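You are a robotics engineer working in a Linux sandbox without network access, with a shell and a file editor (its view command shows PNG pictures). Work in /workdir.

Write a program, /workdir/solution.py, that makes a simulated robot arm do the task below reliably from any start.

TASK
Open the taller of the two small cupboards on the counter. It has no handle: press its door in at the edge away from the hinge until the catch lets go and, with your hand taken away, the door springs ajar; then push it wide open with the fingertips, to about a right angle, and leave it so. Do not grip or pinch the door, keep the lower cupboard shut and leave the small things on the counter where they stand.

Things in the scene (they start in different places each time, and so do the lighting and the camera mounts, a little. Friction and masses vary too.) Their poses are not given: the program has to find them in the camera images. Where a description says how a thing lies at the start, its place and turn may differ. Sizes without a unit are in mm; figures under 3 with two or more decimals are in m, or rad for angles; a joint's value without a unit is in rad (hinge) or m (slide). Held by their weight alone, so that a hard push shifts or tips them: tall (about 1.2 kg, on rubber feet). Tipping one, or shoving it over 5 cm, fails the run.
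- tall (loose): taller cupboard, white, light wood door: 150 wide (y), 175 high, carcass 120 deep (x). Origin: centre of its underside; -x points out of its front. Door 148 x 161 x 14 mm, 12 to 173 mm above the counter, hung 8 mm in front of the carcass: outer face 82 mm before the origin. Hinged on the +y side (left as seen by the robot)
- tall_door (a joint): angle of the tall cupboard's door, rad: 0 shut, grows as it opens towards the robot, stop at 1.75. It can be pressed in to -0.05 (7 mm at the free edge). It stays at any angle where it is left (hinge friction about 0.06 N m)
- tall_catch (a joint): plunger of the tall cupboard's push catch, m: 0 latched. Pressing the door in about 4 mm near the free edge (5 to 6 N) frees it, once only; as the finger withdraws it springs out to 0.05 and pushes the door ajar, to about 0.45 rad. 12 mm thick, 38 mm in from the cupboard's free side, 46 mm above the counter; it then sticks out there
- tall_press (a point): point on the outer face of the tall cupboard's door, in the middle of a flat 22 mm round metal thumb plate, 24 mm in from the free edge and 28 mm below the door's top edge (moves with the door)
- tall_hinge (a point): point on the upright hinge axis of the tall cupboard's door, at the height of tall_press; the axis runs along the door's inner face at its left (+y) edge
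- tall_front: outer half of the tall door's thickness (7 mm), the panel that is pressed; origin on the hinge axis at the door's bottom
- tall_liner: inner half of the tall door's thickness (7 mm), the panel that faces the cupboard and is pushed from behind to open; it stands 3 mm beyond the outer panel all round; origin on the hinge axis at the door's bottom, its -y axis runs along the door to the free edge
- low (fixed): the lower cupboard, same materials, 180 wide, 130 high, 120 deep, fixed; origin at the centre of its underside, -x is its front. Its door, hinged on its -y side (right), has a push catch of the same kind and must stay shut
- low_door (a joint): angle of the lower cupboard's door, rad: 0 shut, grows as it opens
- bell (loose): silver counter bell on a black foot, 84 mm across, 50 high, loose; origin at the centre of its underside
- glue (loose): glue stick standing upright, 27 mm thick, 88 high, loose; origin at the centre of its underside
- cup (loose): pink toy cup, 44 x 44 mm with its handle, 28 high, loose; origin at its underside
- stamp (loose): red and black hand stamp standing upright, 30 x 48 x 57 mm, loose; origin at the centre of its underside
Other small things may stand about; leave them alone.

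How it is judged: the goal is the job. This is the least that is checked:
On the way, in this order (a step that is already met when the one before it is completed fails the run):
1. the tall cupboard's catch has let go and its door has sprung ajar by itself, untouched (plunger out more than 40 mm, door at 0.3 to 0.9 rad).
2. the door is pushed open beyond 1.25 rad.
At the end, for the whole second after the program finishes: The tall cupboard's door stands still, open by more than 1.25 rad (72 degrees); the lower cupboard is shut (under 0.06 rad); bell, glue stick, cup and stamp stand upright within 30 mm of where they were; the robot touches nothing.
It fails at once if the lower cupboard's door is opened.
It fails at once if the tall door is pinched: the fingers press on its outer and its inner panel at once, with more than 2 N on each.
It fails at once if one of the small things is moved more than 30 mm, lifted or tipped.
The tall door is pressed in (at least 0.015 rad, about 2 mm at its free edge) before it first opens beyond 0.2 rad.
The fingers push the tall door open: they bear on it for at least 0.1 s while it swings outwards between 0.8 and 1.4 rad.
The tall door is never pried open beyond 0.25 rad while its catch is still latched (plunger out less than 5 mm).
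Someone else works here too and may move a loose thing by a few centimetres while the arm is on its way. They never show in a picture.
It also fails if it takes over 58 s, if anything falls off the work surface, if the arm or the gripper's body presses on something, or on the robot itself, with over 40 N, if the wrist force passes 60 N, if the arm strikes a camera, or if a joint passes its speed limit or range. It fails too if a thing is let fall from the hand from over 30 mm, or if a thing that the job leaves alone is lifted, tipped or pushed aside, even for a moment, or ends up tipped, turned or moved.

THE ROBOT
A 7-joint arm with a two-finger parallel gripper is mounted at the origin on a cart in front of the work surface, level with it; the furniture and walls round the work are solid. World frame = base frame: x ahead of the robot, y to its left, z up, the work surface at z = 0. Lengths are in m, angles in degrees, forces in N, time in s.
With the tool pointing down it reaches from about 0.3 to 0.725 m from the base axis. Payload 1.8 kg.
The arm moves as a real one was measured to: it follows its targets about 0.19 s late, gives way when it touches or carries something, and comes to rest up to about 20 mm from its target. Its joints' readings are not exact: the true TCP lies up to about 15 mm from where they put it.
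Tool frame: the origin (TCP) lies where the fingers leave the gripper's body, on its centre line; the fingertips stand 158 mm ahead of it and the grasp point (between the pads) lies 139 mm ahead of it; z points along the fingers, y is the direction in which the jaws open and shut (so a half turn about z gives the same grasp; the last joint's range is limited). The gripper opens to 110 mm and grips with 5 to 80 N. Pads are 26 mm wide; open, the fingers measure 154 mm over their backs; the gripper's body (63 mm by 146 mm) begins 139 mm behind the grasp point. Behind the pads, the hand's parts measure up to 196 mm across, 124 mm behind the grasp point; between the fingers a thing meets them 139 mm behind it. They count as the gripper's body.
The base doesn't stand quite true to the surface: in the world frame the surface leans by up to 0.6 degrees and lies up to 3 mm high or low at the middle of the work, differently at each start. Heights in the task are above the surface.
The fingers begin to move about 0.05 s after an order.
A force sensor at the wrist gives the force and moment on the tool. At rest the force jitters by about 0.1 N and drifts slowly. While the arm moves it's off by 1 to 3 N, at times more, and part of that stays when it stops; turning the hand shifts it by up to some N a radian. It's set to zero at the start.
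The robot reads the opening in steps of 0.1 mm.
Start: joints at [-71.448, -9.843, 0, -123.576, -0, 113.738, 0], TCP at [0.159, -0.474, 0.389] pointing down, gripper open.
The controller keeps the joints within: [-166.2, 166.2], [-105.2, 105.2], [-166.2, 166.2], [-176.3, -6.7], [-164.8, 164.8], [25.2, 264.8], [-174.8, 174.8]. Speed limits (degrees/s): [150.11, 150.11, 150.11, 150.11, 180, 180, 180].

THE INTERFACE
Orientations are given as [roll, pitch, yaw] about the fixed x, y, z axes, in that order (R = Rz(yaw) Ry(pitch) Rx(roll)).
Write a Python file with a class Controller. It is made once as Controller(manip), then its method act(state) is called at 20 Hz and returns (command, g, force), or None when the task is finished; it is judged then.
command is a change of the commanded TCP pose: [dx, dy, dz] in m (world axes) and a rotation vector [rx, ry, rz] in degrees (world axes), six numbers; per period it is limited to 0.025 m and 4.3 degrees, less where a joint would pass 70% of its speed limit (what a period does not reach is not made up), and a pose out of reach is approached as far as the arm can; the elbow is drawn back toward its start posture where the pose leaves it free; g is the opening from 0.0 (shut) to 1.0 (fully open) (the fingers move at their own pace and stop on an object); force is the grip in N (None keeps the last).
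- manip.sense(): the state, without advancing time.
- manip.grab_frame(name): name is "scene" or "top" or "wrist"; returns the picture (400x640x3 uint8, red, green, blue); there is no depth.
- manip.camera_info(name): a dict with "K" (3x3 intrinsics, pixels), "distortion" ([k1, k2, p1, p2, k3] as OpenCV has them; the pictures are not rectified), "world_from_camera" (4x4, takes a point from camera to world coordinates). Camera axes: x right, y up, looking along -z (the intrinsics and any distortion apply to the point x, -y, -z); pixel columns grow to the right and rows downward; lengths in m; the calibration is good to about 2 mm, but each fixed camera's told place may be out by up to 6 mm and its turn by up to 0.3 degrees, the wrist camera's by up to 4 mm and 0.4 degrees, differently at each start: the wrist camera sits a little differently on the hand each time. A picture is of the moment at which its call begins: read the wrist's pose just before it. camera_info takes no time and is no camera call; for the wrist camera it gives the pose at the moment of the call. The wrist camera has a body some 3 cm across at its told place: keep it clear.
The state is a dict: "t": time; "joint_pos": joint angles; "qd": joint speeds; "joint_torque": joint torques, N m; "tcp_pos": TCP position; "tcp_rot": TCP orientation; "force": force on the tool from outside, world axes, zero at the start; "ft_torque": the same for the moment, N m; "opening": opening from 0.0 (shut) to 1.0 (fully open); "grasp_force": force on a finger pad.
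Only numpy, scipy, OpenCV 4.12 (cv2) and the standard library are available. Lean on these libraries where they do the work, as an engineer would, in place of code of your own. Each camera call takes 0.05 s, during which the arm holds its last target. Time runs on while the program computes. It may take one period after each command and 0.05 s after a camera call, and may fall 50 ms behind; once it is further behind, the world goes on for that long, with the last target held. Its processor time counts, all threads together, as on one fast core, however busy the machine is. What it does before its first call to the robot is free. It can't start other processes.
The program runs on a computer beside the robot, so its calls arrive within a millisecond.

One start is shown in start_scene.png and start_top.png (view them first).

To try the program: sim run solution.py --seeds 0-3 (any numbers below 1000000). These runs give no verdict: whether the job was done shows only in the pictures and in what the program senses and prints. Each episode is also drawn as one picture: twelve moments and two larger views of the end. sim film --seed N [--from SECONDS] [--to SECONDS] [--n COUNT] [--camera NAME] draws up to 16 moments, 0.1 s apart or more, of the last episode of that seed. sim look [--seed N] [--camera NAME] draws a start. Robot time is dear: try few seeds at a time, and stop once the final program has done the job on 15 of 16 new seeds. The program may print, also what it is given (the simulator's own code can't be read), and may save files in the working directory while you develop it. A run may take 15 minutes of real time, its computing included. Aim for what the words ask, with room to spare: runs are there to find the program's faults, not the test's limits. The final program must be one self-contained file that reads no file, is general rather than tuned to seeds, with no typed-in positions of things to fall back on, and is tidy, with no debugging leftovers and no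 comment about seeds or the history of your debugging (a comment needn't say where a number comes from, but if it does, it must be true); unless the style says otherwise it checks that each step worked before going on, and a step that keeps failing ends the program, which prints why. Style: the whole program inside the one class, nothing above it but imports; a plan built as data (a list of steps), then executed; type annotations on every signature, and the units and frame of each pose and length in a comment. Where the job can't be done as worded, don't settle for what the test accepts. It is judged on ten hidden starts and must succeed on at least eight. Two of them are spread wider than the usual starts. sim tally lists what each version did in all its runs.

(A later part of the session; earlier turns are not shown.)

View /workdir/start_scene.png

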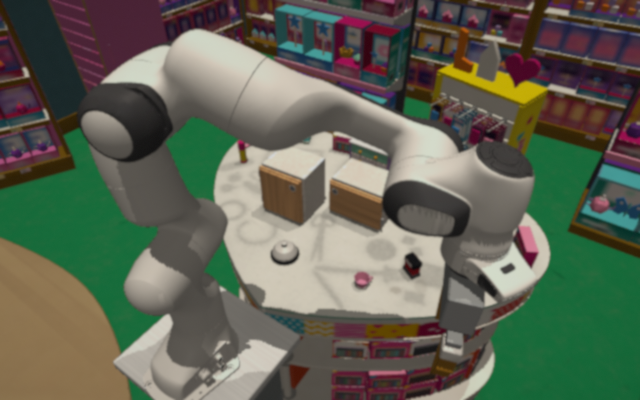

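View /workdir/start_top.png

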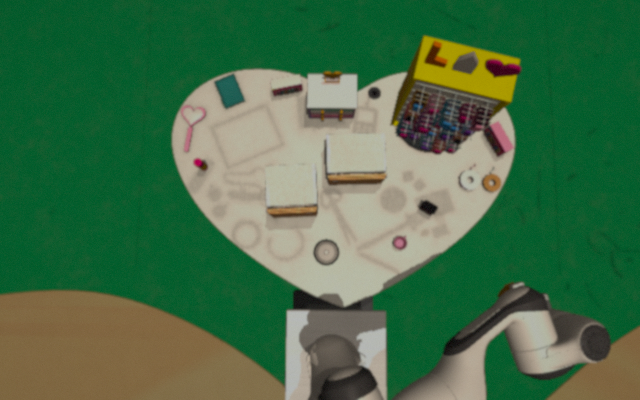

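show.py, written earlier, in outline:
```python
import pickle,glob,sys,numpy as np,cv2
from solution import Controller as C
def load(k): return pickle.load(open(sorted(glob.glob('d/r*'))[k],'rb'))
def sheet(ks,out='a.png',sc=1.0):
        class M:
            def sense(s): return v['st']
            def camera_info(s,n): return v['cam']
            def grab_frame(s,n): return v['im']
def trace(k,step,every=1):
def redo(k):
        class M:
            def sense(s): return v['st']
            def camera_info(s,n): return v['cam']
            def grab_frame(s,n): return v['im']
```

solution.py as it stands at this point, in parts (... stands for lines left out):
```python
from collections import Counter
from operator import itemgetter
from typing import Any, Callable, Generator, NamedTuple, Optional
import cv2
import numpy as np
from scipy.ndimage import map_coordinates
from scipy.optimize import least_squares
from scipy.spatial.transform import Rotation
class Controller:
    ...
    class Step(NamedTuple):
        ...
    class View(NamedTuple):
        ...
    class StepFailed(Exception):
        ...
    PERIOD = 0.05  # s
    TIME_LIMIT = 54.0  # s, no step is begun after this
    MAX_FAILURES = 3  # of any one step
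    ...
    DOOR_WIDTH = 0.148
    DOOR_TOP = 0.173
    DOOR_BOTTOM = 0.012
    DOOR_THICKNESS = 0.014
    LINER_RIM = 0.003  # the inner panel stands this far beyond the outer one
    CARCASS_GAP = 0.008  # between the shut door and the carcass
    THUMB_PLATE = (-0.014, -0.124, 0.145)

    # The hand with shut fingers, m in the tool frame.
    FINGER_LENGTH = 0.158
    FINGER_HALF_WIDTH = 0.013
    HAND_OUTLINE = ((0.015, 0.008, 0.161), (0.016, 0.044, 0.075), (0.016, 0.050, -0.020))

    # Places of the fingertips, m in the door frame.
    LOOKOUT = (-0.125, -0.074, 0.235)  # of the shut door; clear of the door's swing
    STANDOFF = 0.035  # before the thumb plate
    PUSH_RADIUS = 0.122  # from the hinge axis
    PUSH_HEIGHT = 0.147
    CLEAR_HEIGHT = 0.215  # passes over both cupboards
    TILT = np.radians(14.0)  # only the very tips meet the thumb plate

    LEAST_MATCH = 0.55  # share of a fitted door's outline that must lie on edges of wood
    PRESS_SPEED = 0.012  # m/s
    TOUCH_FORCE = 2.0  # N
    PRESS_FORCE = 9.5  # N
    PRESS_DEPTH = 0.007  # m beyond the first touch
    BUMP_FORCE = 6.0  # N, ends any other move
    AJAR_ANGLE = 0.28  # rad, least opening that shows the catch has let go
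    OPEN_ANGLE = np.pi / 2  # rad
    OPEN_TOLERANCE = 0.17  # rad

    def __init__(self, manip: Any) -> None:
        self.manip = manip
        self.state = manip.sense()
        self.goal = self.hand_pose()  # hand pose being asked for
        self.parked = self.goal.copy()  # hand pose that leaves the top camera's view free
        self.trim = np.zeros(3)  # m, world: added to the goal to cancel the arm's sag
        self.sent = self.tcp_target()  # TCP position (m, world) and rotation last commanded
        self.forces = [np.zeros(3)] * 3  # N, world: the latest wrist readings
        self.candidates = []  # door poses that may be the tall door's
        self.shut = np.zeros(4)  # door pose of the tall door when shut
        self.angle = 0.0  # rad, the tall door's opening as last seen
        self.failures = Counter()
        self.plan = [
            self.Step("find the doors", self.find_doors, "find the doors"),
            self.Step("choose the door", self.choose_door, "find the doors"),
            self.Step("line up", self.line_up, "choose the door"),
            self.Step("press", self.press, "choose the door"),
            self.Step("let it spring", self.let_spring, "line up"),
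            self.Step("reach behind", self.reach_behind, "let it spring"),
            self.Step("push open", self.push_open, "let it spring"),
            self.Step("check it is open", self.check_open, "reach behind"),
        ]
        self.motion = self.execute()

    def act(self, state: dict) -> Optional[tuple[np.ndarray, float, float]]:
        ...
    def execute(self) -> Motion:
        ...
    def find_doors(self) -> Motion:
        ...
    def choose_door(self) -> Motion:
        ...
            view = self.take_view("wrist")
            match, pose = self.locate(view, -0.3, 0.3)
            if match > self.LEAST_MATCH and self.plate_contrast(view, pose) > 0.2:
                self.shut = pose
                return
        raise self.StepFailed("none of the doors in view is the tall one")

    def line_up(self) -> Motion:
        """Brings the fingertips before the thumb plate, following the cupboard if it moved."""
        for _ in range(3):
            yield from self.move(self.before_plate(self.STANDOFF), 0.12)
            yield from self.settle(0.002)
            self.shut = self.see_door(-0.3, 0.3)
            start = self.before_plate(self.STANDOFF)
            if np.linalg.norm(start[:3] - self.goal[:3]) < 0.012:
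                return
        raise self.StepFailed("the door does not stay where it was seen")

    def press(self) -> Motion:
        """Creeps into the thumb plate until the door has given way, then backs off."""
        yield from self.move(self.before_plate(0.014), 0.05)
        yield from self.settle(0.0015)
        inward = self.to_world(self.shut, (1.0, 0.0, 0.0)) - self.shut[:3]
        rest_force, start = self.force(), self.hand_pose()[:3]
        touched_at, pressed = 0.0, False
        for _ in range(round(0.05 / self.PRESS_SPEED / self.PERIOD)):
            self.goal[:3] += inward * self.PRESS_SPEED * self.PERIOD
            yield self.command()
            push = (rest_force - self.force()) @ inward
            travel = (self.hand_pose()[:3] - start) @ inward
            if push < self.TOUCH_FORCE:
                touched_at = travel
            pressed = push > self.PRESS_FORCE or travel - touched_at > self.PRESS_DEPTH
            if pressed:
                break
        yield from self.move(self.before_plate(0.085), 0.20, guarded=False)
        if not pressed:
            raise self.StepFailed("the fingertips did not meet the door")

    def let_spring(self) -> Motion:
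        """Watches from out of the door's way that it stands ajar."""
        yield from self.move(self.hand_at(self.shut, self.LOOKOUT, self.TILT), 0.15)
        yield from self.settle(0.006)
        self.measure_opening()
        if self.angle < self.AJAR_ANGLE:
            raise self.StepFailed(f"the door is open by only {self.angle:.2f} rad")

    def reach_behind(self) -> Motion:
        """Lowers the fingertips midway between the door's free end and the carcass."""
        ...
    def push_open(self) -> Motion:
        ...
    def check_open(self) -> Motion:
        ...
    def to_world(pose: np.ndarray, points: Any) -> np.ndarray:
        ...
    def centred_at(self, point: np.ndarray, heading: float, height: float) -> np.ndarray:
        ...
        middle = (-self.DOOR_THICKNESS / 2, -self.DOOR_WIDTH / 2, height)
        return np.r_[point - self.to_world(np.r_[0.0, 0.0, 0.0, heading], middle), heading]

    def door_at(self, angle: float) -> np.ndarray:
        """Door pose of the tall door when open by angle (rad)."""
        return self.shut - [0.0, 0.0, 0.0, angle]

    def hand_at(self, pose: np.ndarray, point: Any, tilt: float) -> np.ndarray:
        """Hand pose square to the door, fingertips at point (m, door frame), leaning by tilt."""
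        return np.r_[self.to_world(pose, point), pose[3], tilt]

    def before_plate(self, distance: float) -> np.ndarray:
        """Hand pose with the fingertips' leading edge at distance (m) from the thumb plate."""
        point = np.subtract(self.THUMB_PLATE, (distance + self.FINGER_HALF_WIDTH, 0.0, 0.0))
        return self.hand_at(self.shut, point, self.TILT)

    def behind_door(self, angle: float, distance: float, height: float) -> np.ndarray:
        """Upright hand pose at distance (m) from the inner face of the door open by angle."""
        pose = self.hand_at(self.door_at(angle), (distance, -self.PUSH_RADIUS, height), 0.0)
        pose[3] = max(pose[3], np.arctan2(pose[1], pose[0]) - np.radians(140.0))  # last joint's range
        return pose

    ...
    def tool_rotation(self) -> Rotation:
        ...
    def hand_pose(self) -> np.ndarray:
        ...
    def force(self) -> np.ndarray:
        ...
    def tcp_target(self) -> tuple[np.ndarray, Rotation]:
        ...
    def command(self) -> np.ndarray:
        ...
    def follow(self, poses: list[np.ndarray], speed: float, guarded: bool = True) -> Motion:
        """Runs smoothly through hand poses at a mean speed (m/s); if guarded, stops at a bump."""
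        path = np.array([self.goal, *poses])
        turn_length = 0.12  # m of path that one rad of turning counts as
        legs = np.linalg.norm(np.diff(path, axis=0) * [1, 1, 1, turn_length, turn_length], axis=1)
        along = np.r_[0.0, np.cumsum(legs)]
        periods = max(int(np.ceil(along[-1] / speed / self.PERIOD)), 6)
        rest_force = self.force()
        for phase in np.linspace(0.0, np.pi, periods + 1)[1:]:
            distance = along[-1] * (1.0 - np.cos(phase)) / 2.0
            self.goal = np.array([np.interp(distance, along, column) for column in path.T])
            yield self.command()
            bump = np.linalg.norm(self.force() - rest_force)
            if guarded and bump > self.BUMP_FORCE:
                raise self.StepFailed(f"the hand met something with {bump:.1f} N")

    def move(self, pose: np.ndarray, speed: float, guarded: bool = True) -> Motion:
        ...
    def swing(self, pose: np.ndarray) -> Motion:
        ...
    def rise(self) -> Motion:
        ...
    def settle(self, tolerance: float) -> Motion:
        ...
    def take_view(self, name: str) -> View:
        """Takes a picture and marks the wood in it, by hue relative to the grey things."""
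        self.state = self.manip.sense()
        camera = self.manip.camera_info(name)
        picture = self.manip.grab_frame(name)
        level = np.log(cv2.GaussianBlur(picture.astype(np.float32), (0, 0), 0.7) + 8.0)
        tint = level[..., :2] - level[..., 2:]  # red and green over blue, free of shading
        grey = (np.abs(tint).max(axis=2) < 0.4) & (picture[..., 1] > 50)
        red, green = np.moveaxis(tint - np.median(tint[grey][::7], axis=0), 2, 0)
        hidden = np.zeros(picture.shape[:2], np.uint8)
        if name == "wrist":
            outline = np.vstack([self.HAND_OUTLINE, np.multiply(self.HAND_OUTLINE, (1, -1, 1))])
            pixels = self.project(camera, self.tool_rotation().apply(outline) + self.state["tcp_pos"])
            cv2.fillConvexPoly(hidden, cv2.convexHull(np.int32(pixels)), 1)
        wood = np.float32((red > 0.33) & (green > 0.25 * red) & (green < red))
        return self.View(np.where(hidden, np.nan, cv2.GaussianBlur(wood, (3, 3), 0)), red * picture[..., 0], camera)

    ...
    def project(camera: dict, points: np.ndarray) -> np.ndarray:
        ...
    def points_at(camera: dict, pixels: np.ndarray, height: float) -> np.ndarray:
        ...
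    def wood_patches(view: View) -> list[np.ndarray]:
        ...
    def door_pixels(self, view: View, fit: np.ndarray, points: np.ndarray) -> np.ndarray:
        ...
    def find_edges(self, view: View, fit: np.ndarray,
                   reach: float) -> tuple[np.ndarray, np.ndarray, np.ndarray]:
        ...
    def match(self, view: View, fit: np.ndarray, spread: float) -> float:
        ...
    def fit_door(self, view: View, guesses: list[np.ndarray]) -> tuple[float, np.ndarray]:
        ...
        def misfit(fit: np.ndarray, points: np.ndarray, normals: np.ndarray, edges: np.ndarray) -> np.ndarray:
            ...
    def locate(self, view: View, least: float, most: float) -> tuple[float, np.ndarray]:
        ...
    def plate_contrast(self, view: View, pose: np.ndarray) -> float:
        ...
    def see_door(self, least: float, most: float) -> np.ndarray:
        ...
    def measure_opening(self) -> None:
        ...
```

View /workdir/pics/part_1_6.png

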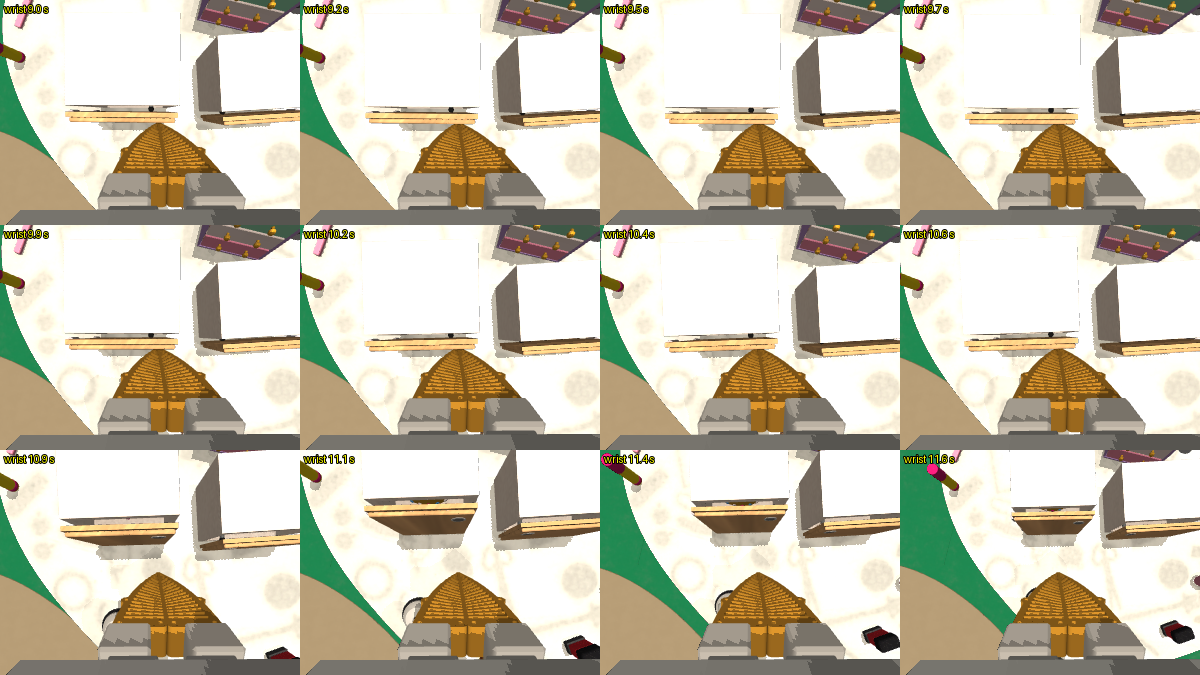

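```bash
cd /workdir; python3 - <<'E'
s=open('solution.py').read()
s=s.replace('''            self.goal[:3] += inward * self.PRESS_SPEED * self.PERIOD
            yield self.command()
            push = (rest_force - self.force()) @ inward
''','''            self.goal[:3] += direction * self.PRESS_SPEED * self.PERIOD
            yield self.command()
            push = (rest_force - self.force()) @ inward
            direction = inward - (0.0, 0.0, 1.0 * (push > 1.0))
''').replace("touched_at, pressed = 0.0, False","touched_at, pressed, direction = 0.0, False, inward")
open('exp.py','w').write(s)
E
cat > stop.py <<'E'
    def reach_behind(s):
        s.plan=s.plan[:5]
        yield from ()
    MAX_FAILURES=1
E
cat exp.py wrap.py stop.py > dev.py; sim run dev.py --seeds 6; python3 -c "
from show import *
trace(-1,['press'],2)" | tail -32
```

```text
seed 6: ran (14.82 s, 0.27 s of it while the program computed)
  peaks (forces smoothed over 0.04 s; joint_speed as a share of its limit): {'wrist_N': 6.28, 'joint_speed': 0.31}
  printed:
    4.0 choose the door [526 249   5 242] 0.92 0.82
    6.1 line up [524 251   6 241] 0.89 0.52
    13.0 let it spring [530 247   4 284] 0.88 0.84
    Step 'let it spring' failed at 13.0 s: the door is open by only -0.04 rad.
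    Giving up: 'let it spring' keeps failing.
seed 6 drawn, picture: /workdir/pics/film_6_6.png
1 run
7.74 press [ -32. -124.  145.] [ -34.8 -124.   145.7] [-1.  -0.   0.1] [ 0.4 -0.4] [ 8.  -1.   2.3]
7.84 press [ -30.8 -124.   145. ] [ -33.6 -124.   145.6] [-1.2 -0.   0.1] [ 0.4 -0.4] [ 8.  -1.   2.3]
7.94 press [ -29.6 -124.   145. ] [ -32.3 -124.   145.5] [-1.1 -0.3  0.1] [ 0.4 -0.4] [ 8.  -1.   2.3]
8.04 press [ -28.4 -124.   145. ] [ -31.1 -124.   145.5] [-1.2 -0.3 -0.1] [ 0.4 -0.4] [ 8.  -1.   2.3]
8.14 press [ -27.2 -124.   145. ] [ -29.8 -124.   145.5] [-1.5 -0.2  0.1] [ 0.4 -0.4] [ 8.  -1.   2.3]
8.24 press [ -26. -124.  145.] [ -28.6 -123.9  145.6] [-1.  -0.  -0.4] [ 0.4 -0.3] [ 8.  -1.   2.3]
8.34 press [ -24.8 -124.   145. ] [ -27.4 -123.9  145.6] [-1.5 -0.   0. ] [ 0.4 -0.3] [ 8.  -1.   2.3]
8.44 press [ -23.6 -124.   145. ] [ -26.1 -123.9  145.6] [-1.6  0.   0. ] [ 0.4 -0.3] [ 8.  -1.   2.3]
8.54 press [ -22.4 -124.   144.4] [ -25.4 -124.   145.3] [-2.9  0.   1.1] [ 0.4 -0.3] [ 8.  -1.   2.3]
8.64 press [ -21.2 -124.   143.2] [ -25.1 -124.   145. ] [-3.7 -0.1  1.5] [ 0.4 -0.4] [ 8.  -1.   2.3]
8.74 press [ -20. -124.  142.] [ -24.9 -124.   144.8] [-4.1  0.2  1.8] [ 0.4 -0.4] [ 8.  -1.   2.3]
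8.84 press [ -18.8 -124.   140.8] [ -24.8 -124.   144.2] [-4.2 -0.1  1.8] [ 0.4 -0.5] [ 8.  -1.   2.3]
8.94 press [ -17.6 -124.   139.6] [ -24.7 -124.   143.2] [-4.8 -0.2  1.6] [ 0.4 -0.6] [ 8.  -1.   2.3]
9.04 press [ -16.4 -124.   138.4] [ -24.5 -124.   141.8] [-4.7 -0.2  2.3] [ 0.4 -0.7] [ 8.  -1.   2.3]
9.14 press [ -15.2 -124.   137.2] [ -24.4 -124.   140.4] [-5.2  0.1  2.3] [ 0.4 -0.8] [ 8.  -1.   2.3]
9.24 press [ -14. -124.  136.] [ -24.2 -124.   139.1] [-5.9 -0.9  2.1] [ 0.4 -1. ] [ 8.  -1.   2.3]
9.34 press [ -12.8 -124.   134.8] [ -24.  -124.   137.8] [-5.7 -0.4  2.1] [ 0.4 -1.1] [ 8.  -1.   2.3]
9.44 press [ -11.6 -124.   133.6] [ -23.9 -124.   136.6] [-6.1 -0.3  2.6] [ 0.4 -1.2] [ 8.  -1.   2.3]
9.54 press [ -10.4 -124.   132.4] [ -23.6 -124.   135.4] [-6.9 -0.2  3. ] [ 0.4 -1.3] [ 8.  -1.   2.3]
9.64 press [  -9.2 -124.   131.2] [ -23.3 -124.1  134.3] [-6.4 -0.2  2.6] [ 0.4 -1.4] [ 8.  -1.   2.3]
9.74 press [  -8. -124.  130.] [ -22.5 -124.3  133.2] [-6.4 -0.6  2.8] [ 0.4 -1.5] [ 8.  -1.   2.3]
9.84 press [  -6.8 -124.   128.8] [ -21.7 -124.6  132.1] [-6.3 -0.4  2.7] [ 0.4 -1.6] [ 8.  -1.   2.3]
9.94 press [  -5.6 -124.   127.6] [ -20.9 -124.8  130.9] [-6.5 -0.2  2.5] [ 0.4 -1.7] [ 8.  -1.   2.3]
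10.04 press [  -4.4 -124.   126.4] [ -20.2 -124.9  129.6] [-6.2 -0.3  2.7] [ 0.4 -1.9] [ 8.  -1.   2.3]
10.14 press [  -3.2 -124.   125.2] [ -19.5 -125.   128.4] [-5.9 -0.5  3.1] [ 0.4 -2. ] [ 8.  -1.   2.3]
10.24 press [  -2. -124.  124.] [ -18.8 -125.1  127.2] [-6.4 -0.8  3.2] [ 0.4 -2.1] [ 8.  -1.   2.3]
10.34 press [  -3.3 -124.   123.8] [ -17.8 -125.2  126. ] [-6.5 -0.6  2.4] [ 0.4 -2.1] [ 8.  -1.   2.3]
10.44 press [ -17.6 -124.   126.6] [ -16.7 -125.4  124.9] [-6.1 -0.6  2.2] [ 0.4 -2.1] [ 8.  -1.   2.3]
10.54 press [ -42.4 -124.   131.4] [ -16.5 -125.4  124. ] [-5.2 -0.4  2. ] [ 0.3 -2.1] [ 8.  -1.   2.3]
10.64 press [ -71. -124.  137.] [ -18.2 -125.3  123.6] [-1.2 -1.   0.5] [ 0.4 -2.1] [ 8.  -1.   2.3]
10.74 press [ -95.8 -124.   141.8] [ -25.8 -125.2  123.9] [ 0.4 -0.6 -1.9] [ 0.4 -2. ] [ 8.  -1.   2.3]
10.84 press [-110.1 -124.   144.6] [ -42.7 -125.5  126.7] [ 0.  -0.3 -0.9] [ 0.4 -1.9] [ 8.  -1.   2.3]
```

```bash
cd /workdir; python3 - <<'E'
s=open('solution.py').read()
a=s.index("    def press("); b=s.index("    def let_spring(")
s=s[:a]+'''    def feel_plate(self) -> Motion:
        """Creeps up to the thumb plate until it is felt."""
        yield from self.move(self.before_plate(0.014), 0.05)
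        yield from self.settle(0.002)
        rest_force = self.force()
        for _ in range(round(0.04 / self.CREEP_SPEED / self.PERIOD)):
            self.goal[:3] += self.inward() * self.CREEP_SPEED * self.PERIOD
            yield self.command()
            if (rest_force - self.force()) @ self.inward() > self.TOUCH_FORCE:
                return
        yield from self.move(self.before_plate(self.STANDOFF), 0.10, guarded=False)
        raise self.StepFailed("the fingertips did not meet the door")

    def press(self) -> Motion:
        """Takes a short run at the plate just felt, and gets out of the door's way.

        The catch needs about as much force as slides the cupboard, so the stroke is brisk:
        the light door gives way before the heavy carcass gathers speed.
        """
        surface, touching = self.hand_pose()[:3], self.goal.copy()
        step = np.r_[self.inward(), 0.0, 0.0]
        yield from self.move(touching - self.RUN_UP * step, 0.10, guarded=False)
        for _ in range(4):
            yield self.command()
        depth, reached = (self.hand_pose()[:3] - surface) @ self.inward(), False
        for period in range(1, 25):
            advance = min(period * self.PRESS_SPEED * self.PERIOD - self.RUN_UP, self.PRESS_LEAD)
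            self.goal = touching + advance * step
            yield self.command()
            last_depth, depth = depth, (self.hand_pose()[:3] - surface) @ self.inward()
            reached = depth + 1.0 * (depth - last_depth) > self.PRESS_DEPTH
            if reached:
                break
        self.goal = touching
        yield from self.move(self.before_plate(0.085), 0.20, guarded=False)
        if not reached:
            raise self.StepFailed(f"the door gave way by only {depth * 1000:.0f} mm")

'''+s[b:]
s=s.replace('''    def hand_at(''','''    def inward(self) -> np.ndarray:
        """Unit vector (world) that presses the shut door in."""
        return np.array([np.cos(self.shut[3]), np.sin(self.shut[3]), 0.0])

    def hand_at(''')
s=s.replace('''            self.Step("press", self.press, "choose the door"),
''','''            self.Step("feel the plate", self.feel_plate, "choose the door"),
            self.Step("press", self.press, "let it spring"),
''')
a=s.index("    PRESS_SPEED ="); b=s.index("    BUMP_FORCE")
s=s[:a]+'''    CREEP_SPEED = 0.012  # m/s
    TOUCH_FORCE = 1.5  # N
    RUN_UP = 0.035  # m
    PRESS_SPEED = 0.14  # m/s
    PRESS_DEPTH = 0.006  # m beyond the first touch
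    PRESS_LEAD = 0.025  # m, most that the yielding arm is asked to go beyond the first touch
'''+s[b:]
open('solution.py','w').write(s)
E
sed -i 's/plan\[:5\]/plan[:6]/' stop.py
cat solution.py wrap.py stop.py > dev.py; sim run dev.py --seeds 6; python3 -c "
from show import *
trace(-1,['press'],1)" | tail -42
```

```text
seed 6: ran (13.89 s, 0.24 s of it while the program computed)
  peaks (forces smoothed over 0.04 s; joint_speed as a share of its limit): {'wrist_N': 5.19, 'joint_speed': 0.29}
  printed:
    4.0 choose the door [526 249   5 242] 0.92 0.82
    6.1 line up [524 251   6 241] 0.89 0.52
    12.1 let it spring [533 249   4 287] 0.86 0.83
    Step 'let it spring' failed at 12.1 s: the door is open by only -0.05 rad.
    Giving up: 'let it spring' keeps failing.
seed 6 drawn, picture: /workdir/pics/film_7_6.png
1 run
8.59 press [ -23.7 -124.   145. ] [ -25.3 -124.   145.1] [-3.4 -0.   1.2] [ 0.4 -0.4] [ 8.  -1.   2.3]
8.64 press [ -27.5 -124.   145. ] [ -25.1 -124.   145. ] [-3.7 -0.1  1.4] [ 0.4 -0.4] [ 8.  -1.   2.3]
8.69 press [ -33.2 -124.   145. ] [ -25. -124.  145.] [-4.   0.   1.7] [ 0.4 -0.4] [ 8.  -1.   2.3]
8.74 press [ -39.9 -124.   145. ] [ -24.9 -124.   145. ] [-3.9  0.2  1.6] [ 0.4 -0.4] [ 8.  -1.   2.3]
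8.79 press [ -46.6 -124.   145. ] [ -24.9 -124.   145. ] [-3.8  0.1  1.5] [ 0.4 -0.4] [ 8.  -1.   2.3]
8.84 press [ -52.3 -124.   145. ] [ -25.2 -124.   144.8] [-2.7 -0.   1.6] [ 0.4 -0.4] [ 8.  -1.   2.3]
8.89 press [ -56.1 -124.   145. ] [ -26.1 -124.   144.1] [-1.4  0.2  0.4] [ 0.4 -0.5] [ 8.  -1.   2.3]
8.94 press [ -57.4 -124.   145. ] [ -28.  -124.1  143.1] [-0.9 -0.2 -0.4] [ 0.4 -0.6] [ 8.  -1.   2.3]
8.99 press [ -57.4 -124.   145. ] [ -31.1 -124.2  142. ] [0.  0.2 0.4] [ 0.4 -0.7] [ 8.  -1.   2.3]
9.04 press [ -57.4 -124.   145. ] [ -34.8 -124.3  141. ] [-0.6 -0.5  0.3] [ 0.3 -0.9] [ 8.  -1.   2.3]
9.09 press [ -57.4 -124.   145. ] [ -38.5 -124.5  140.5] [-0.7  0.2 -0.4] [ 0.3 -1. ] [ 8.  -1.   2.3]
9.14 press [ -57.4 -124.   145. ] [ -41.7 -124.5  140.5] [-1.5  0.4  0. ] [ 0.3 -1. ] [ 8.  -1.   2.3]
9.19 press [ -50.4 -124.   145. ] [ -44.2 -124.5  140.9] [-1.5 -0.7  0.4] [ 0.3 -1. ] [ 8.  -1.   2.3]
9.24 press [ -43.4 -124.   145. ] [ -45.8 -124.5  141.5] [-1.6 -1.1 -0.4] [ 0.4 -0.9] [ 8.  -1.   2.3]
9.29 press [ -36.4 -124.   145. ] [ -46.8 -124.4  142.3] [-1.7 -0.4 -0.1] [ 0.4 -0.8] [ 8.  -1.   2.3]
9.34 press [ -29.4 -124.   145. ] [ -46.6 -124.3  143.1] [-0.7 -0.4  0. ] [ 0.4 -0.7] [ 8.  -1.   2.3]
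9.39 press [ -22.4 -124.   145. ] [ -45.8 -124.2  143.8] [-1.3 -0.6 -0.9] [ 0.4 -0.7] [ 8.  -1.   2.3]
9.44 press [ -15.4 -124.   145. ] [ -44.  -124.   144.8] [-1.7  0.  -0.5] [ 0.4 -0.5] [ 8.  -1.   2.3]
9.49 press [  -8.4 -124.   145. ] [ -40.9 -123.9  146. ] [-2.   0.2 -0.6] [ 0.4 -0.4] [ 8.  -1.   2.3]
9.54 press [  -1.4 -124.   145. ] [ -36.4 -123.8  147.4] [-2.6  0.   0.2] [ 0.4 -0.2] [ 8.  -1.   2.3]
9.59 press [   2.6 -124.   145. ] [ -30.9 -123.7  148.7] [-1.3 -0.3 -0.1] [ 0.4 -0.1] [ 8.  -1.   2.3]
9.64 press [ -25.1 -124.   145. ] [ -24.5 -123.6  149.6] [-5.  -0.2  1. ] [0.4 0.1] [ 8.  -1.   2.3]
9.69 press [ -32.9 -124.   145. ] [ -19.8 -124.1  149.1] [-6.3 -1.3  1.5] [ 0.4 -0.1] [ 8.  -1.   2.3]
9.74 press [ -44.8 -124.   145. ] [ -15.1 -124.8  148.2] [-3.9 -1.4  3.3] [ 0.4 -0.1] [ 8.  -1.   2.3]
9.79 press [ -59.4 -124.   145. ] [ -13.4 -125.4  146.4] [-0.9 -0.2  2.5] [ 0.3 -0.3] [ 8.  -1.   2.3]
9.84 press [ -75. -124.  145.] [ -15.1 -125.7  144.2] [-1.1 -0.2  0.5] [ 0.3 -0.5] [ 8.  -1.   2.3]
9.89 press [ -89.6 -124.   145. ] [ -18.5 -125.7  142.1] [ 0.6  0.9 -0.2] [ 0.3 -0.8] [ 8.  -1.   2.3]
9.94 press [-101.5 -124.   145. ] [ -24.3 -125.7  140.1] [ 0.1  0.3 -0.3] [ 0.3 -1. ] [ 8.  -1.   2.3]
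9.99 press [-109.3 -124.   145. ] [ -32.5 -125.7  138.4] [-0.3  0.1 -1.6] [ 0.3 -1.3] [ 8.  -1.   2.3]
10.04 press [-112. -124.  145.] [ -42.9 -125.8  137.4] [ 0.1 -0.2 -0.1] [ 0.3 -1.5] [ 8.  -1.   2.3]
```

```bash
cd /workdir; git init -q . 2>/dev/null; cp solution.py brisk.py; cat > grab.py <<'E'
    def command(s):
        if s.stepname=='press' and len(s.log)%3==0:
            st=s.manip.sense();s.views.append(dict(n='p',cam=s.manip.camera_info('wrist'),im=s.manip.grab_frame('wrist'),st=st,shut=s.shut.copy(),step='pp',fits=[]))
        return super().command()
E
sim film --seed 6 --from 9.4 --to 9.8 --n 4 --camera wrist; sim film --seed 22 --from 11.3 --to 12.8 --n 4 --camera wrist; python3 -c "
from show import *
trace(-5,['press'],2)" | tail -24; python3 -c "
import cv2,glob
for f in glob.glob('pics/part*'): print(f,cv2.imread(f).shape)"
```

```text
picture: /workdir/pics/part_2_6.png
picture: /workdir/pics/part_3_22.png
10.53 press [ -26.6 -124.   145. ] [ -31.2 -123.3  144.9] [ 0.1 -0.3 -0. ] [ 1.1 -0.5] [ 5.5 -1.7  1.6]
10.63 press [ -25.4 -124.   145. ] [ -30.  -123.4  144.9] [ 0.1 -0.1  0. ] [ 1.1 -0.5] [ 5.5 -1.7  1.6]
10.73 press [ -24.2 -124.   145. ] [ -28.7 -123.5  144.9] [ 0.4 -0.4  0.2] [ 1.1 -0.5] [ 5.5 -1.7  1.6]
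10.83 press [ -23. -124.  145.] [ -27.5 -123.5  144.9] [0.  0.  0.2] [ 1.1 -0.4] [ 5.5 -1.7  1.6]
10.93 press [ -21.8 -124.   145. ] [ -26.3 -123.6  144.9] [ 0.1 -0.6 -0.2] [ 1.1 -0.4] [ 5.5 -1.7  1.6]
11.03 press [ -20.6 -124.   145. ] [ -25.4 -123.6  144.7] [-1.3  0.2  0.7] [ 1.1 -0.4] [ 5.5 -1.7  1.6]
11.13 press [ -19.4 -124.   145. ] [ -25.2 -123.8  144.5] [-1.6  0.4  1.2] [ 1.1 -0.5] [ 5.5 -1.7  1.6]
11.23 press [ -18.2 -124.   145. ] [ -24.8 -123.8  144.5] [-2.5  0.2  1.4] [ 1.  -0.5] [ 5.5 -1.7  1.6]
11.33 press [ -17. -124.  145.] [ -24.6 -123.8  144.5] [-3.   0.3  1.9] [ 1.  -0.5] [ 5.5 -1.7  1.6]
11.43 press [ -15.8 -124.   145. ] [ -24.3 -123.9  144.5] [-3.6  0.4  2. ] [ 1.  -0.5] [ 5.5 -1.7  1.6]
11.53 press [ -14.6 -124.   145. ] [ -23.9 -123.9  144.5] [-4.4  0.4  2.1] [ 1.  -0.5] [ 5.5 -1.7  1.6]
11.63 press [ -13.4 -124.   145. ] [ -23.7 -123.9  144.5] [-5.1  0.3  2.7] [ 1.  -0.5] [ 5.5 -1.7  1.6]
11.73 press [ -12.2 -124.   145. ] [ -23.5 -124.   144.5] [-5.2  0.3  2.7] [ 0.9 -0.5] [ 5.5 -1.7  1.6]
11.83 press [ -11. -124.  145.] [ -23.2 -124.   144.5] [-5.3  0.1  3. ] [ 0.9 -0.6] [ 5.5 -1.7  1.6]
11.93 press [  -9.8 -124.   145. ] [ -22.6 -124.   144.5] [-5.8  0.3  3.1] [ 0.9 -0.6] [ 5.5 -1.7  1.6]
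12.03 press [  -8.6 -124.   145. ] [ -21.7 -124.1  144.5] [-5.9  0.3  3.3] [ 0.9 -0.6] [ 5.5 -1.7  1.6]
12.13 press [  -7.4 -124.   145. ] [ -20.5 -124.2  144.5] [-5.5  0.1  3. ] [ 0.9 -0.6] [ 5.5 -1.7  1.6]
12.23 press [  -6.2 -124.   145. ] [ -19.  -124.4  144.6] [-5.1 -0.   2.1] [ 0.9 -0.6] [ 5.5 -1.7  1.6]
12.33 press [  -7.8 -124.   145. ] [ -17.6 -124.5  144.5] [-7.3 -0.4  4.3] [ 0.9 -0.6] [ 5.5 -1.7  1.6]
12.43 press [ -24. -124.  145.] [ -17.8 -124.6  144.6] [-6.4  0.2  3.1] [ 0.8 -0.7] [ 5.5 -1.7  1.6]
12.53 press [ -51.2 -124.   145. ] [ -18.1 -124.7  144.5] [-4.7  1.   2.7] [ 0.8 -0.8] [ 5.5 -1.7  1.6]
12.63 press [ -80.9 -124.   145. ] [ -21.7 -125.3  142.6] [-0.4  0.5  2. ] [ 0.6 -1. ] [ 5.5 -1.7  1.6]
12.73 press [-103.6 -124.   145. ] [ -34.9 -126.3  139. ] [1.6 0.4 1.5] [ 0.2 -1.4] [ 5.5 -1.7  1.6]
12.83 press [-112. -124.  145.] [ -56.7 -128.3  136.8] [ 0.4 -0.9 -0.9] [-0.  -1.8] [ 5.5 -1.7  1.6]
pics/part_2_6.png (900, 1200, 3)
pics/part_0_0.png (900, 1200, 3)
pics/part_1_6.png (675, 1200, 3)
pics/part_3_22.png (900, 1200, 3)
```

View /workdir/pics/part_2_6.png

View /workdir/pics/part_3_22.png

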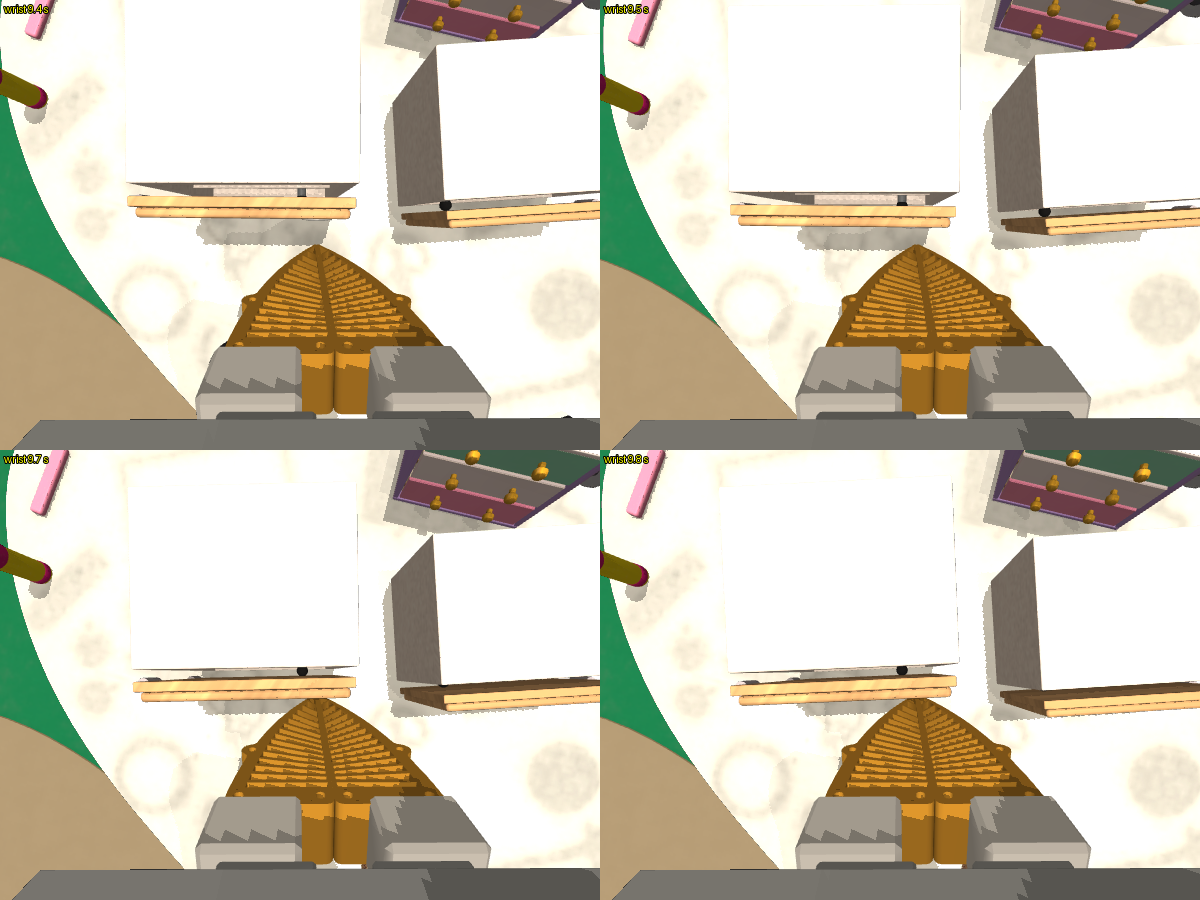

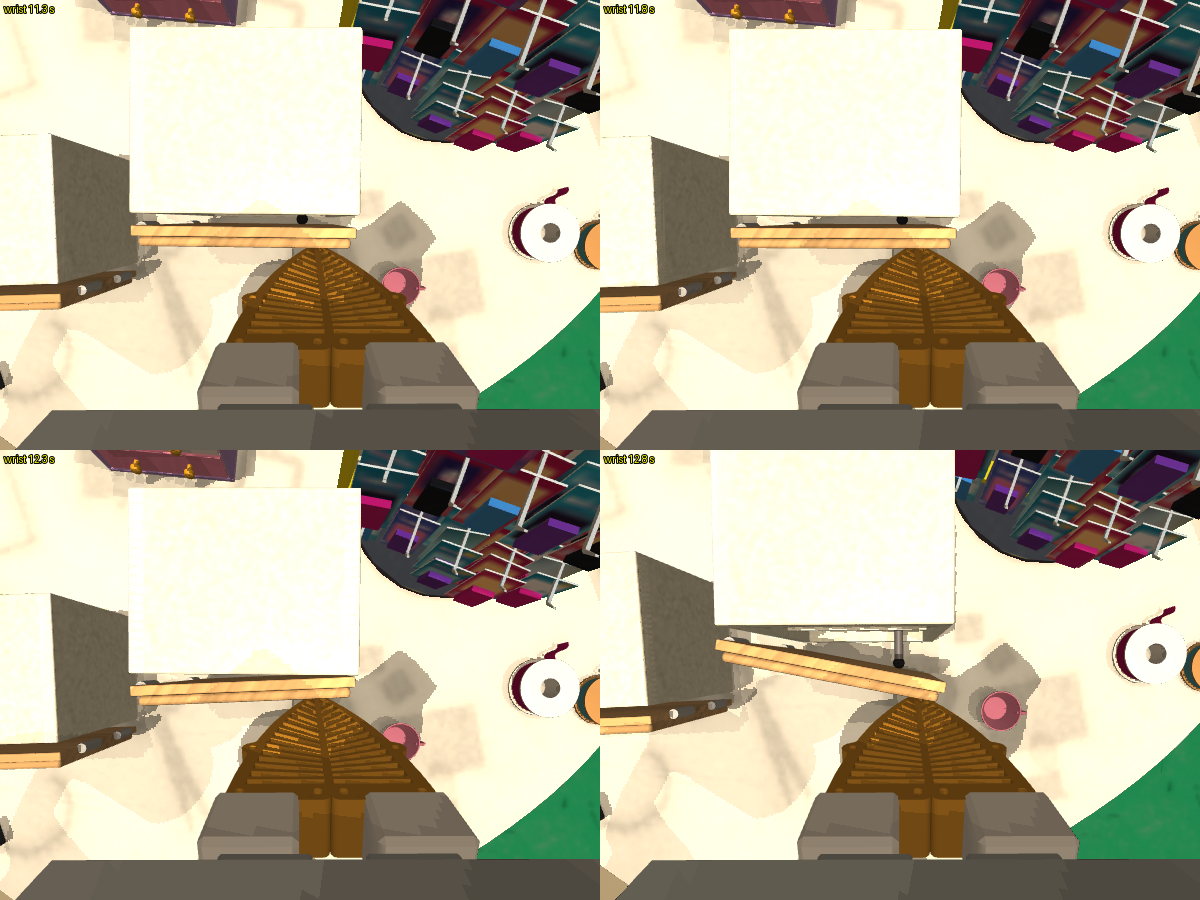

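```bash
cd /workdir; rm -rf .git; python3 - <<'E'
s=open('solution.py').read()
a=s.index("    def line_up("); b=s.index("    def let_spring(")
s=s[:a]+'''    def line_up(self) -> Motion:
        """Brings the fingertips before the door's free end, following the cupboard if it moved."""
        for _ in range(3):
            yield from self.move(self.before_door(self.STANDOFF), 0.12)
            yield from self.settle(0.003)
            self.shut = self.see_door(-0.3, 0.3)
            if np.linalg.norm(self.before_door(self.STANDOFF)[:3] - self.goal[:3]) < 0.012:
                return
        raise self.StepFailed("the door does not stay where it was seen")

    def press(self) -> Motion:
        """Presses the door in until it has given way, then gets out of its way.

        The catch can need more force than slides the cupboard. So the sloping back of a
        fingertip bears on the door's top edge: it presses the cupboard onto its feet as well.
        """
        yield from self.move(self.before_door(0.012), 0.05)
        yield from self.settle(0.002)
        inward = np.array([np.cos(self.shut[3]), np.sin(self.shut[3]), 0.0])
        down = np.array([0.0, 0.0, -1.0])
        rest_force, touched_at, pressed = self.force(), self.hand_pose()[:3], False
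        for _ in range(round(0.055 / self.PRESS_SPEED / self.PERIOD)):
            push, tip = (rest_force - self.force()) @ inward, self.hand_pose()[:3]
            touching = push > self.TOUCH_FORCE
            if not touching:
                touched_at = tip
            depth = (tip - touched_at) @ (inward + self.FINGER_SLOPE * down)
            pressed = push > self.PRESS_FORCE or depth > self.PRESS_DEPTH
            if pressed:
                break
            self.goal[:3] += (inward + 0.3 * touching * down) * self.PRESS_SPEED * self.PERIOD
            yield self.command()
        yield from self.move(self.before_door(0.09), 0.20, guarded=False)
        if not pressed:
            raise self.StepFailed("the fingertips did not meet the door")

'''+s[b:]
a=s.index("    def inward("); b=s.index("    def hand_at(")
s=s[:a]+s[b:]
a=s.index("    def before_plate("); b=s.index("    def behind_door(")
s=s[:a]+'''    def before_door(self, distance: float) -> np.ndarray:
        """Upright hand pose with the back of a finger at distance (m) from where it presses."""
        point = np.subtract(self.PRESS_POINT, (distance, 0.0, 0.0))
        return self.hand_at(self.shut, point, 0.0) + (0.0, 0.0, 0.0, np.pi / 2, 0.0)

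'''+s[b:]
s=s.replace('''            self.Step("feel the plate", self.feel_plate, "choose the door"),
''','')
a=s.index("    CREEP_SPEED ="); b=s.index("    BUMP_FORCE")
s=s[:a]+'''    TURN_SPEED = 0.85  # rad/s, mean
    PRESS_SPEED = 0.012  # m/s
    TOUCH_FORCE = 1.5  # N
    PRESS_FORCE = 9.5  # N
    PRESS_DEPTH = 0.008  # m beyond the first touch
'''+s[b:]
s=s.replace("    HAND_OUTLINE","    FINGER_SLOPE = 0.4  # of a finger's back near its tip\n    HAND_OUTLINE")
s=s.replace("    STANDOFF = 0.035  # before the thumb plate\n","    PRESS_POINT = (-0.027, -0.128, 0.153)  # a finger's back then meets the door's top edge\n    STANDOFF = 0.040  # before that point\n")
s=s.replace("  # only the very tips meet the thumb plate","  # rad, gives the wrist camera a view of the door's face")
s=s.replace("turn_length = 0.12  #","turn_length = speed / self.TURN_SPEED  #")
open('solution.py','w').write(s)
E
sed -i 's/plan\[:6\]/plan[:5]/' stop.py
cat solution.py wrap.py stop.py > dev.py; sim run dev.py --seeds 6; python3 -c "
from show import *
sheet([-1],sc=1.5);trace(-1,['press'],2)" | tail -42
```

View /workdir/a.png

```text
seed 6: ran (16.72 s, 0.12 s of it while the program computed)
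  peaks (forces smoothed over 0.04 s; joint_speed as a share of its limit): {'wrist_N': 8.0, 'joint_speed': 0.39}
  printed:
    4.3 choose the door [525 249   6 244] 0.93 0.84
    7.8 line up [527 250   4 242] 0.84 0.87
    15.3 let it spring [ 527  248    4 -187] 0.95 0.79
    Done: the door stands open by 25 degrees.
seed 6 drawn, picture: /workdir/pics/film_8_6.png
1 run
8.75 press [ -39. -128.  153.] [ -39.8 -131.4  152.7] [-1.1 -1.2  0.5] [-0.6  0.7] [ 2.1 -7.7  2.9]
8.85 press [ -39. -128.  153.] [ -38.7 -131.6  151.9] [-1.3 -1.3  0.2] [-0.7  0.7] [ 2.1 -7.2  3. ]
8.95 press [ -39. -128.  153.] [ -38.5 -131.8  151.8] [-1.4 -1.2  0.1] [-0.7  0.7] [ 2.  -6.4  3.3]
9.05 press [ -39. -128.  153.] [ -38.4 -131.6  152.1] [-1.2 -1.5  0.2] [-0.6  0.7] [ 1.9 -5.5  3.5]
9.15 press [ -39. -128.  153.] [ -38.4 -131.   152.4] [-1.3 -1.2  0.3] [-0.6  0.7] [ 1.7 -4.7  3.7]
9.25 press [ -39. -128.  153.] [ -38.3 -130.1  152.5] [-1.5 -1.8 -0. ] [-0.5  0.7] [ 1.5 -4.2  3.8]
9.35 press [ -39. -128.  153.] [ -38.4 -129.3  152.6] [-0.9 -1.5 -0.2] [-0.4  0.7] [ 1.4 -3.8  3.9]
9.45 press [ -37.8 -128.   153. ] [ -38.4 -128.6  152.6] [-1.1 -1.5 -0.1] [-0.3  0.7] [ 1.4 -3.8  3.9]
9.55 press [ -36.6 -128.   153. ] [ -38.4 -128.2  152.6] [-1.3 -1.4 -0.1] [-0.3  0.7] [ 1.4 -3.8  3.9]
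9.65 press [ -35.4 -128.   153. ] [ -38.1 -128.1  152.9] [-1.  -1.5 -0.2] [-0.3  0.7] [ 1.4 -3.8  3.9]
9.75 press [ -34.2 -128.   153. ] [ -37.6 -128.2  153.5] [-1.4 -1.7 -0.1] [-0.3  0.7] [ 1.4 -3.8  3.9]
9.85 press [ -33. -128.  153.] [ -36.9 -128.3  154.2] [-1.5 -1.3 -0.1] [-0.3  0.7] [ 1.4 -3.8  3.9]
9.95 press [ -31.8 -128.   153. ] [ -35.9 -128.3  154.5] [-1.6 -1.4 -0.3] [-0.3  0.7] [ 1.4 -3.8  3.9]
10.05 press [ -30.6 -128.   153. ] [ -34.8 -128.4  154.6] [-1.2 -1.1  0.2] [-0.3  0.7] [ 1.4 -3.8  3.9]
10.15 press [ -29.4 -128.   153. ] [ -33.6 -128.4  154.4] [-1.  -1.3  0.5] [-0.3  0.7] [ 1.4 -3.8  3.9]
10.25 press [ -28.2 -128.   153. ] [ -32.4 -128.4  154.3] [-1.2 -1.3  0.2] [-0.3  0.6] [ 1.4 -3.8  3.9]
10.35 press [ -27. -128.  153.] [ -31.2 -128.4  154.2] [-1.5 -1.  -0.3] [-0.3  0.6] [ 1.4 -3.8  3.9]
10.45 press [ -25.8 -128.   153. ] [ -29.9 -128.4  154.2] [-1.3 -1.1 -0.1] [-0.3  0.6] [ 1.4 -3.8  3.9]
10.55 press [ -24.6 -128.   153. ] [ -29.2 -128.5  154.1] [-2.  -1.2  0.4] [-0.3  0.6] [ 1.4 -3.8  3.9]
10.65 press [ -23.4 -128.   153. ] [ -29.2 -128.5  154.1] [-2.5 -1.5  0.5] [-0.3  0.6] [ 1.4 -3.8  3.9]
10.75 press [ -22.2 -128.   152.6] [ -29.1 -128.5  154.1] [-3.  -1.6  0.7] [-0.3  0.6] [ 1.4 -3.8  3.9]
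10.85 press [ -21.  -128.   152.3] [ -28.9 -128.6  154.2] [-3.2 -1.4  1. ] [-0.3  0.6] [ 1.4 -3.8  3.9]
10.95 press [ -19.8 -128.   151.9] [ -28.8 -128.6  154.2] [-4.  -1.4  1.4] [-0.3  0.6] [ 1.4 -3.8  3.9]
11.05 press [ -18.6 -128.   151.6] [ -28.7 -128.7  154.2] [-4.4 -1.3  1.8] [-0.3  0.6] [ 1.4 -3.8  3.9]
11.15 press [ -17.4 -128.   151.2] [ -28.5 -128.7  154.2] [-4.3 -1.4  2. ] [-0.3  0.6] [ 1.4 -3.8  3.9]
11.25 press [ -16.2 -128.   150.8] [ -28.4 -128.7  154.2] [-5.  -1.5  2.3] [-0.3  0.6] [ 1.4 -3.8  3.9]
11.35 press [ -15.  -128.   150.5] [ -28.2 -128.7  154.2] [-5.3 -1.4  2.6] [-0.3  0.6] [ 1.4 -3.8  3.9]
11.45 press [ -13.8 -128.   150.1] [ -28.1 -128.8  154.2] [-5.9 -1.5  3.1] [-0.3  0.6] [ 1.4 -3.8  3.9]
11.55 press [ -12.6 -128.   149.8] [ -28.  -128.8  154.2] [-6.2 -1.5  3.5] [-0.3  0.6] [ 1.4 -3.8  3.9]
11.65 press [ -11.4 -128.   149.4] [ -27.8 -128.8  154.2] [-6.5 -1.8  3.6] [-0.3  0.6] [ 1.4 -3.8  3.9]
11.75 press [ -10.2 -128.   149. ] [ -27.5 -128.9  154.2] [-6.6 -1.7  4. ] [-0.3  0.6] [ 1.4 -3.8  3.9]
11.85 press [  -9.  -128.   148.7] [ -27.  -129.   154.2] [-6.6 -1.8  4.4] [-0.3  0.6] [ 1.4 -3.8  3.9]
11.95 press [  -7.8 -128.   148.3] [ -26.2 -129.   154.2] [-7.2 -2.   4.1] [-0.3  0.6] [ 1.4 -3.8  3.9]
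12.05 press [  -6.6 -128.   148. ] [ -25.1 -129.1  154.2] [-7.3 -1.7  4.3] [-0.3  0.6] [ 1.4 -3.8  3.9]
12.15 press [  -5.4 -128.   147.6] [ -23.7 -129.3  154.1] [-6.5 -1.7  4.3] [-0.3  0.6] [ 1.4 -3.8  3.9]
12.25 press [  -4.2 -128.   147.2] [ -22.1 -129.4  154. ] [-7.  -2.4  4.8] [-0.3  0.6] [ 1.4 -3.8  3.9]
12.35 press [  -5.5 -128.   147.2] [ -21.3 -129.6  153.9] [-7.3 -2.5  5.5] [-0.3  0.6] [ 1.4 -3.8  3.9]
12.45 press [ -20.2 -128.   147.9] [ -20.6 -129.8  153.9] [-7.1 -2.1  5. ] [-0.4  0.6] [ 1.4 -3.8  3.9]
12.55 press [ -45.6 -128.   149.3] [ -20.5 -129.9  153.8] [-6.4 -1.9  5.2] [-0.4  0.6] [ 1.4 -3.8  3.9]
12.65 press [ -75.  -128.   150.8] [ -23.3 -129.8  152.7] [-3.  -1.7  5.1] [-0.4  0.6] [ 1.4 -3.8  3.9]
12.75 press [-100.4 -128.   152.1] [ -35.6 -129.3  150.8] [-2.7 -0.7  1.9] [-0.4  0.7] [ 1.4 -3.8  3.9]
12.85 press [-115.1 -128.   152.9] [ -56.9 -128.5  149.2] [-2.4 -0.4 -0.7] [-0.4  0.8] [ 1.4 -3.8  3.9]
```

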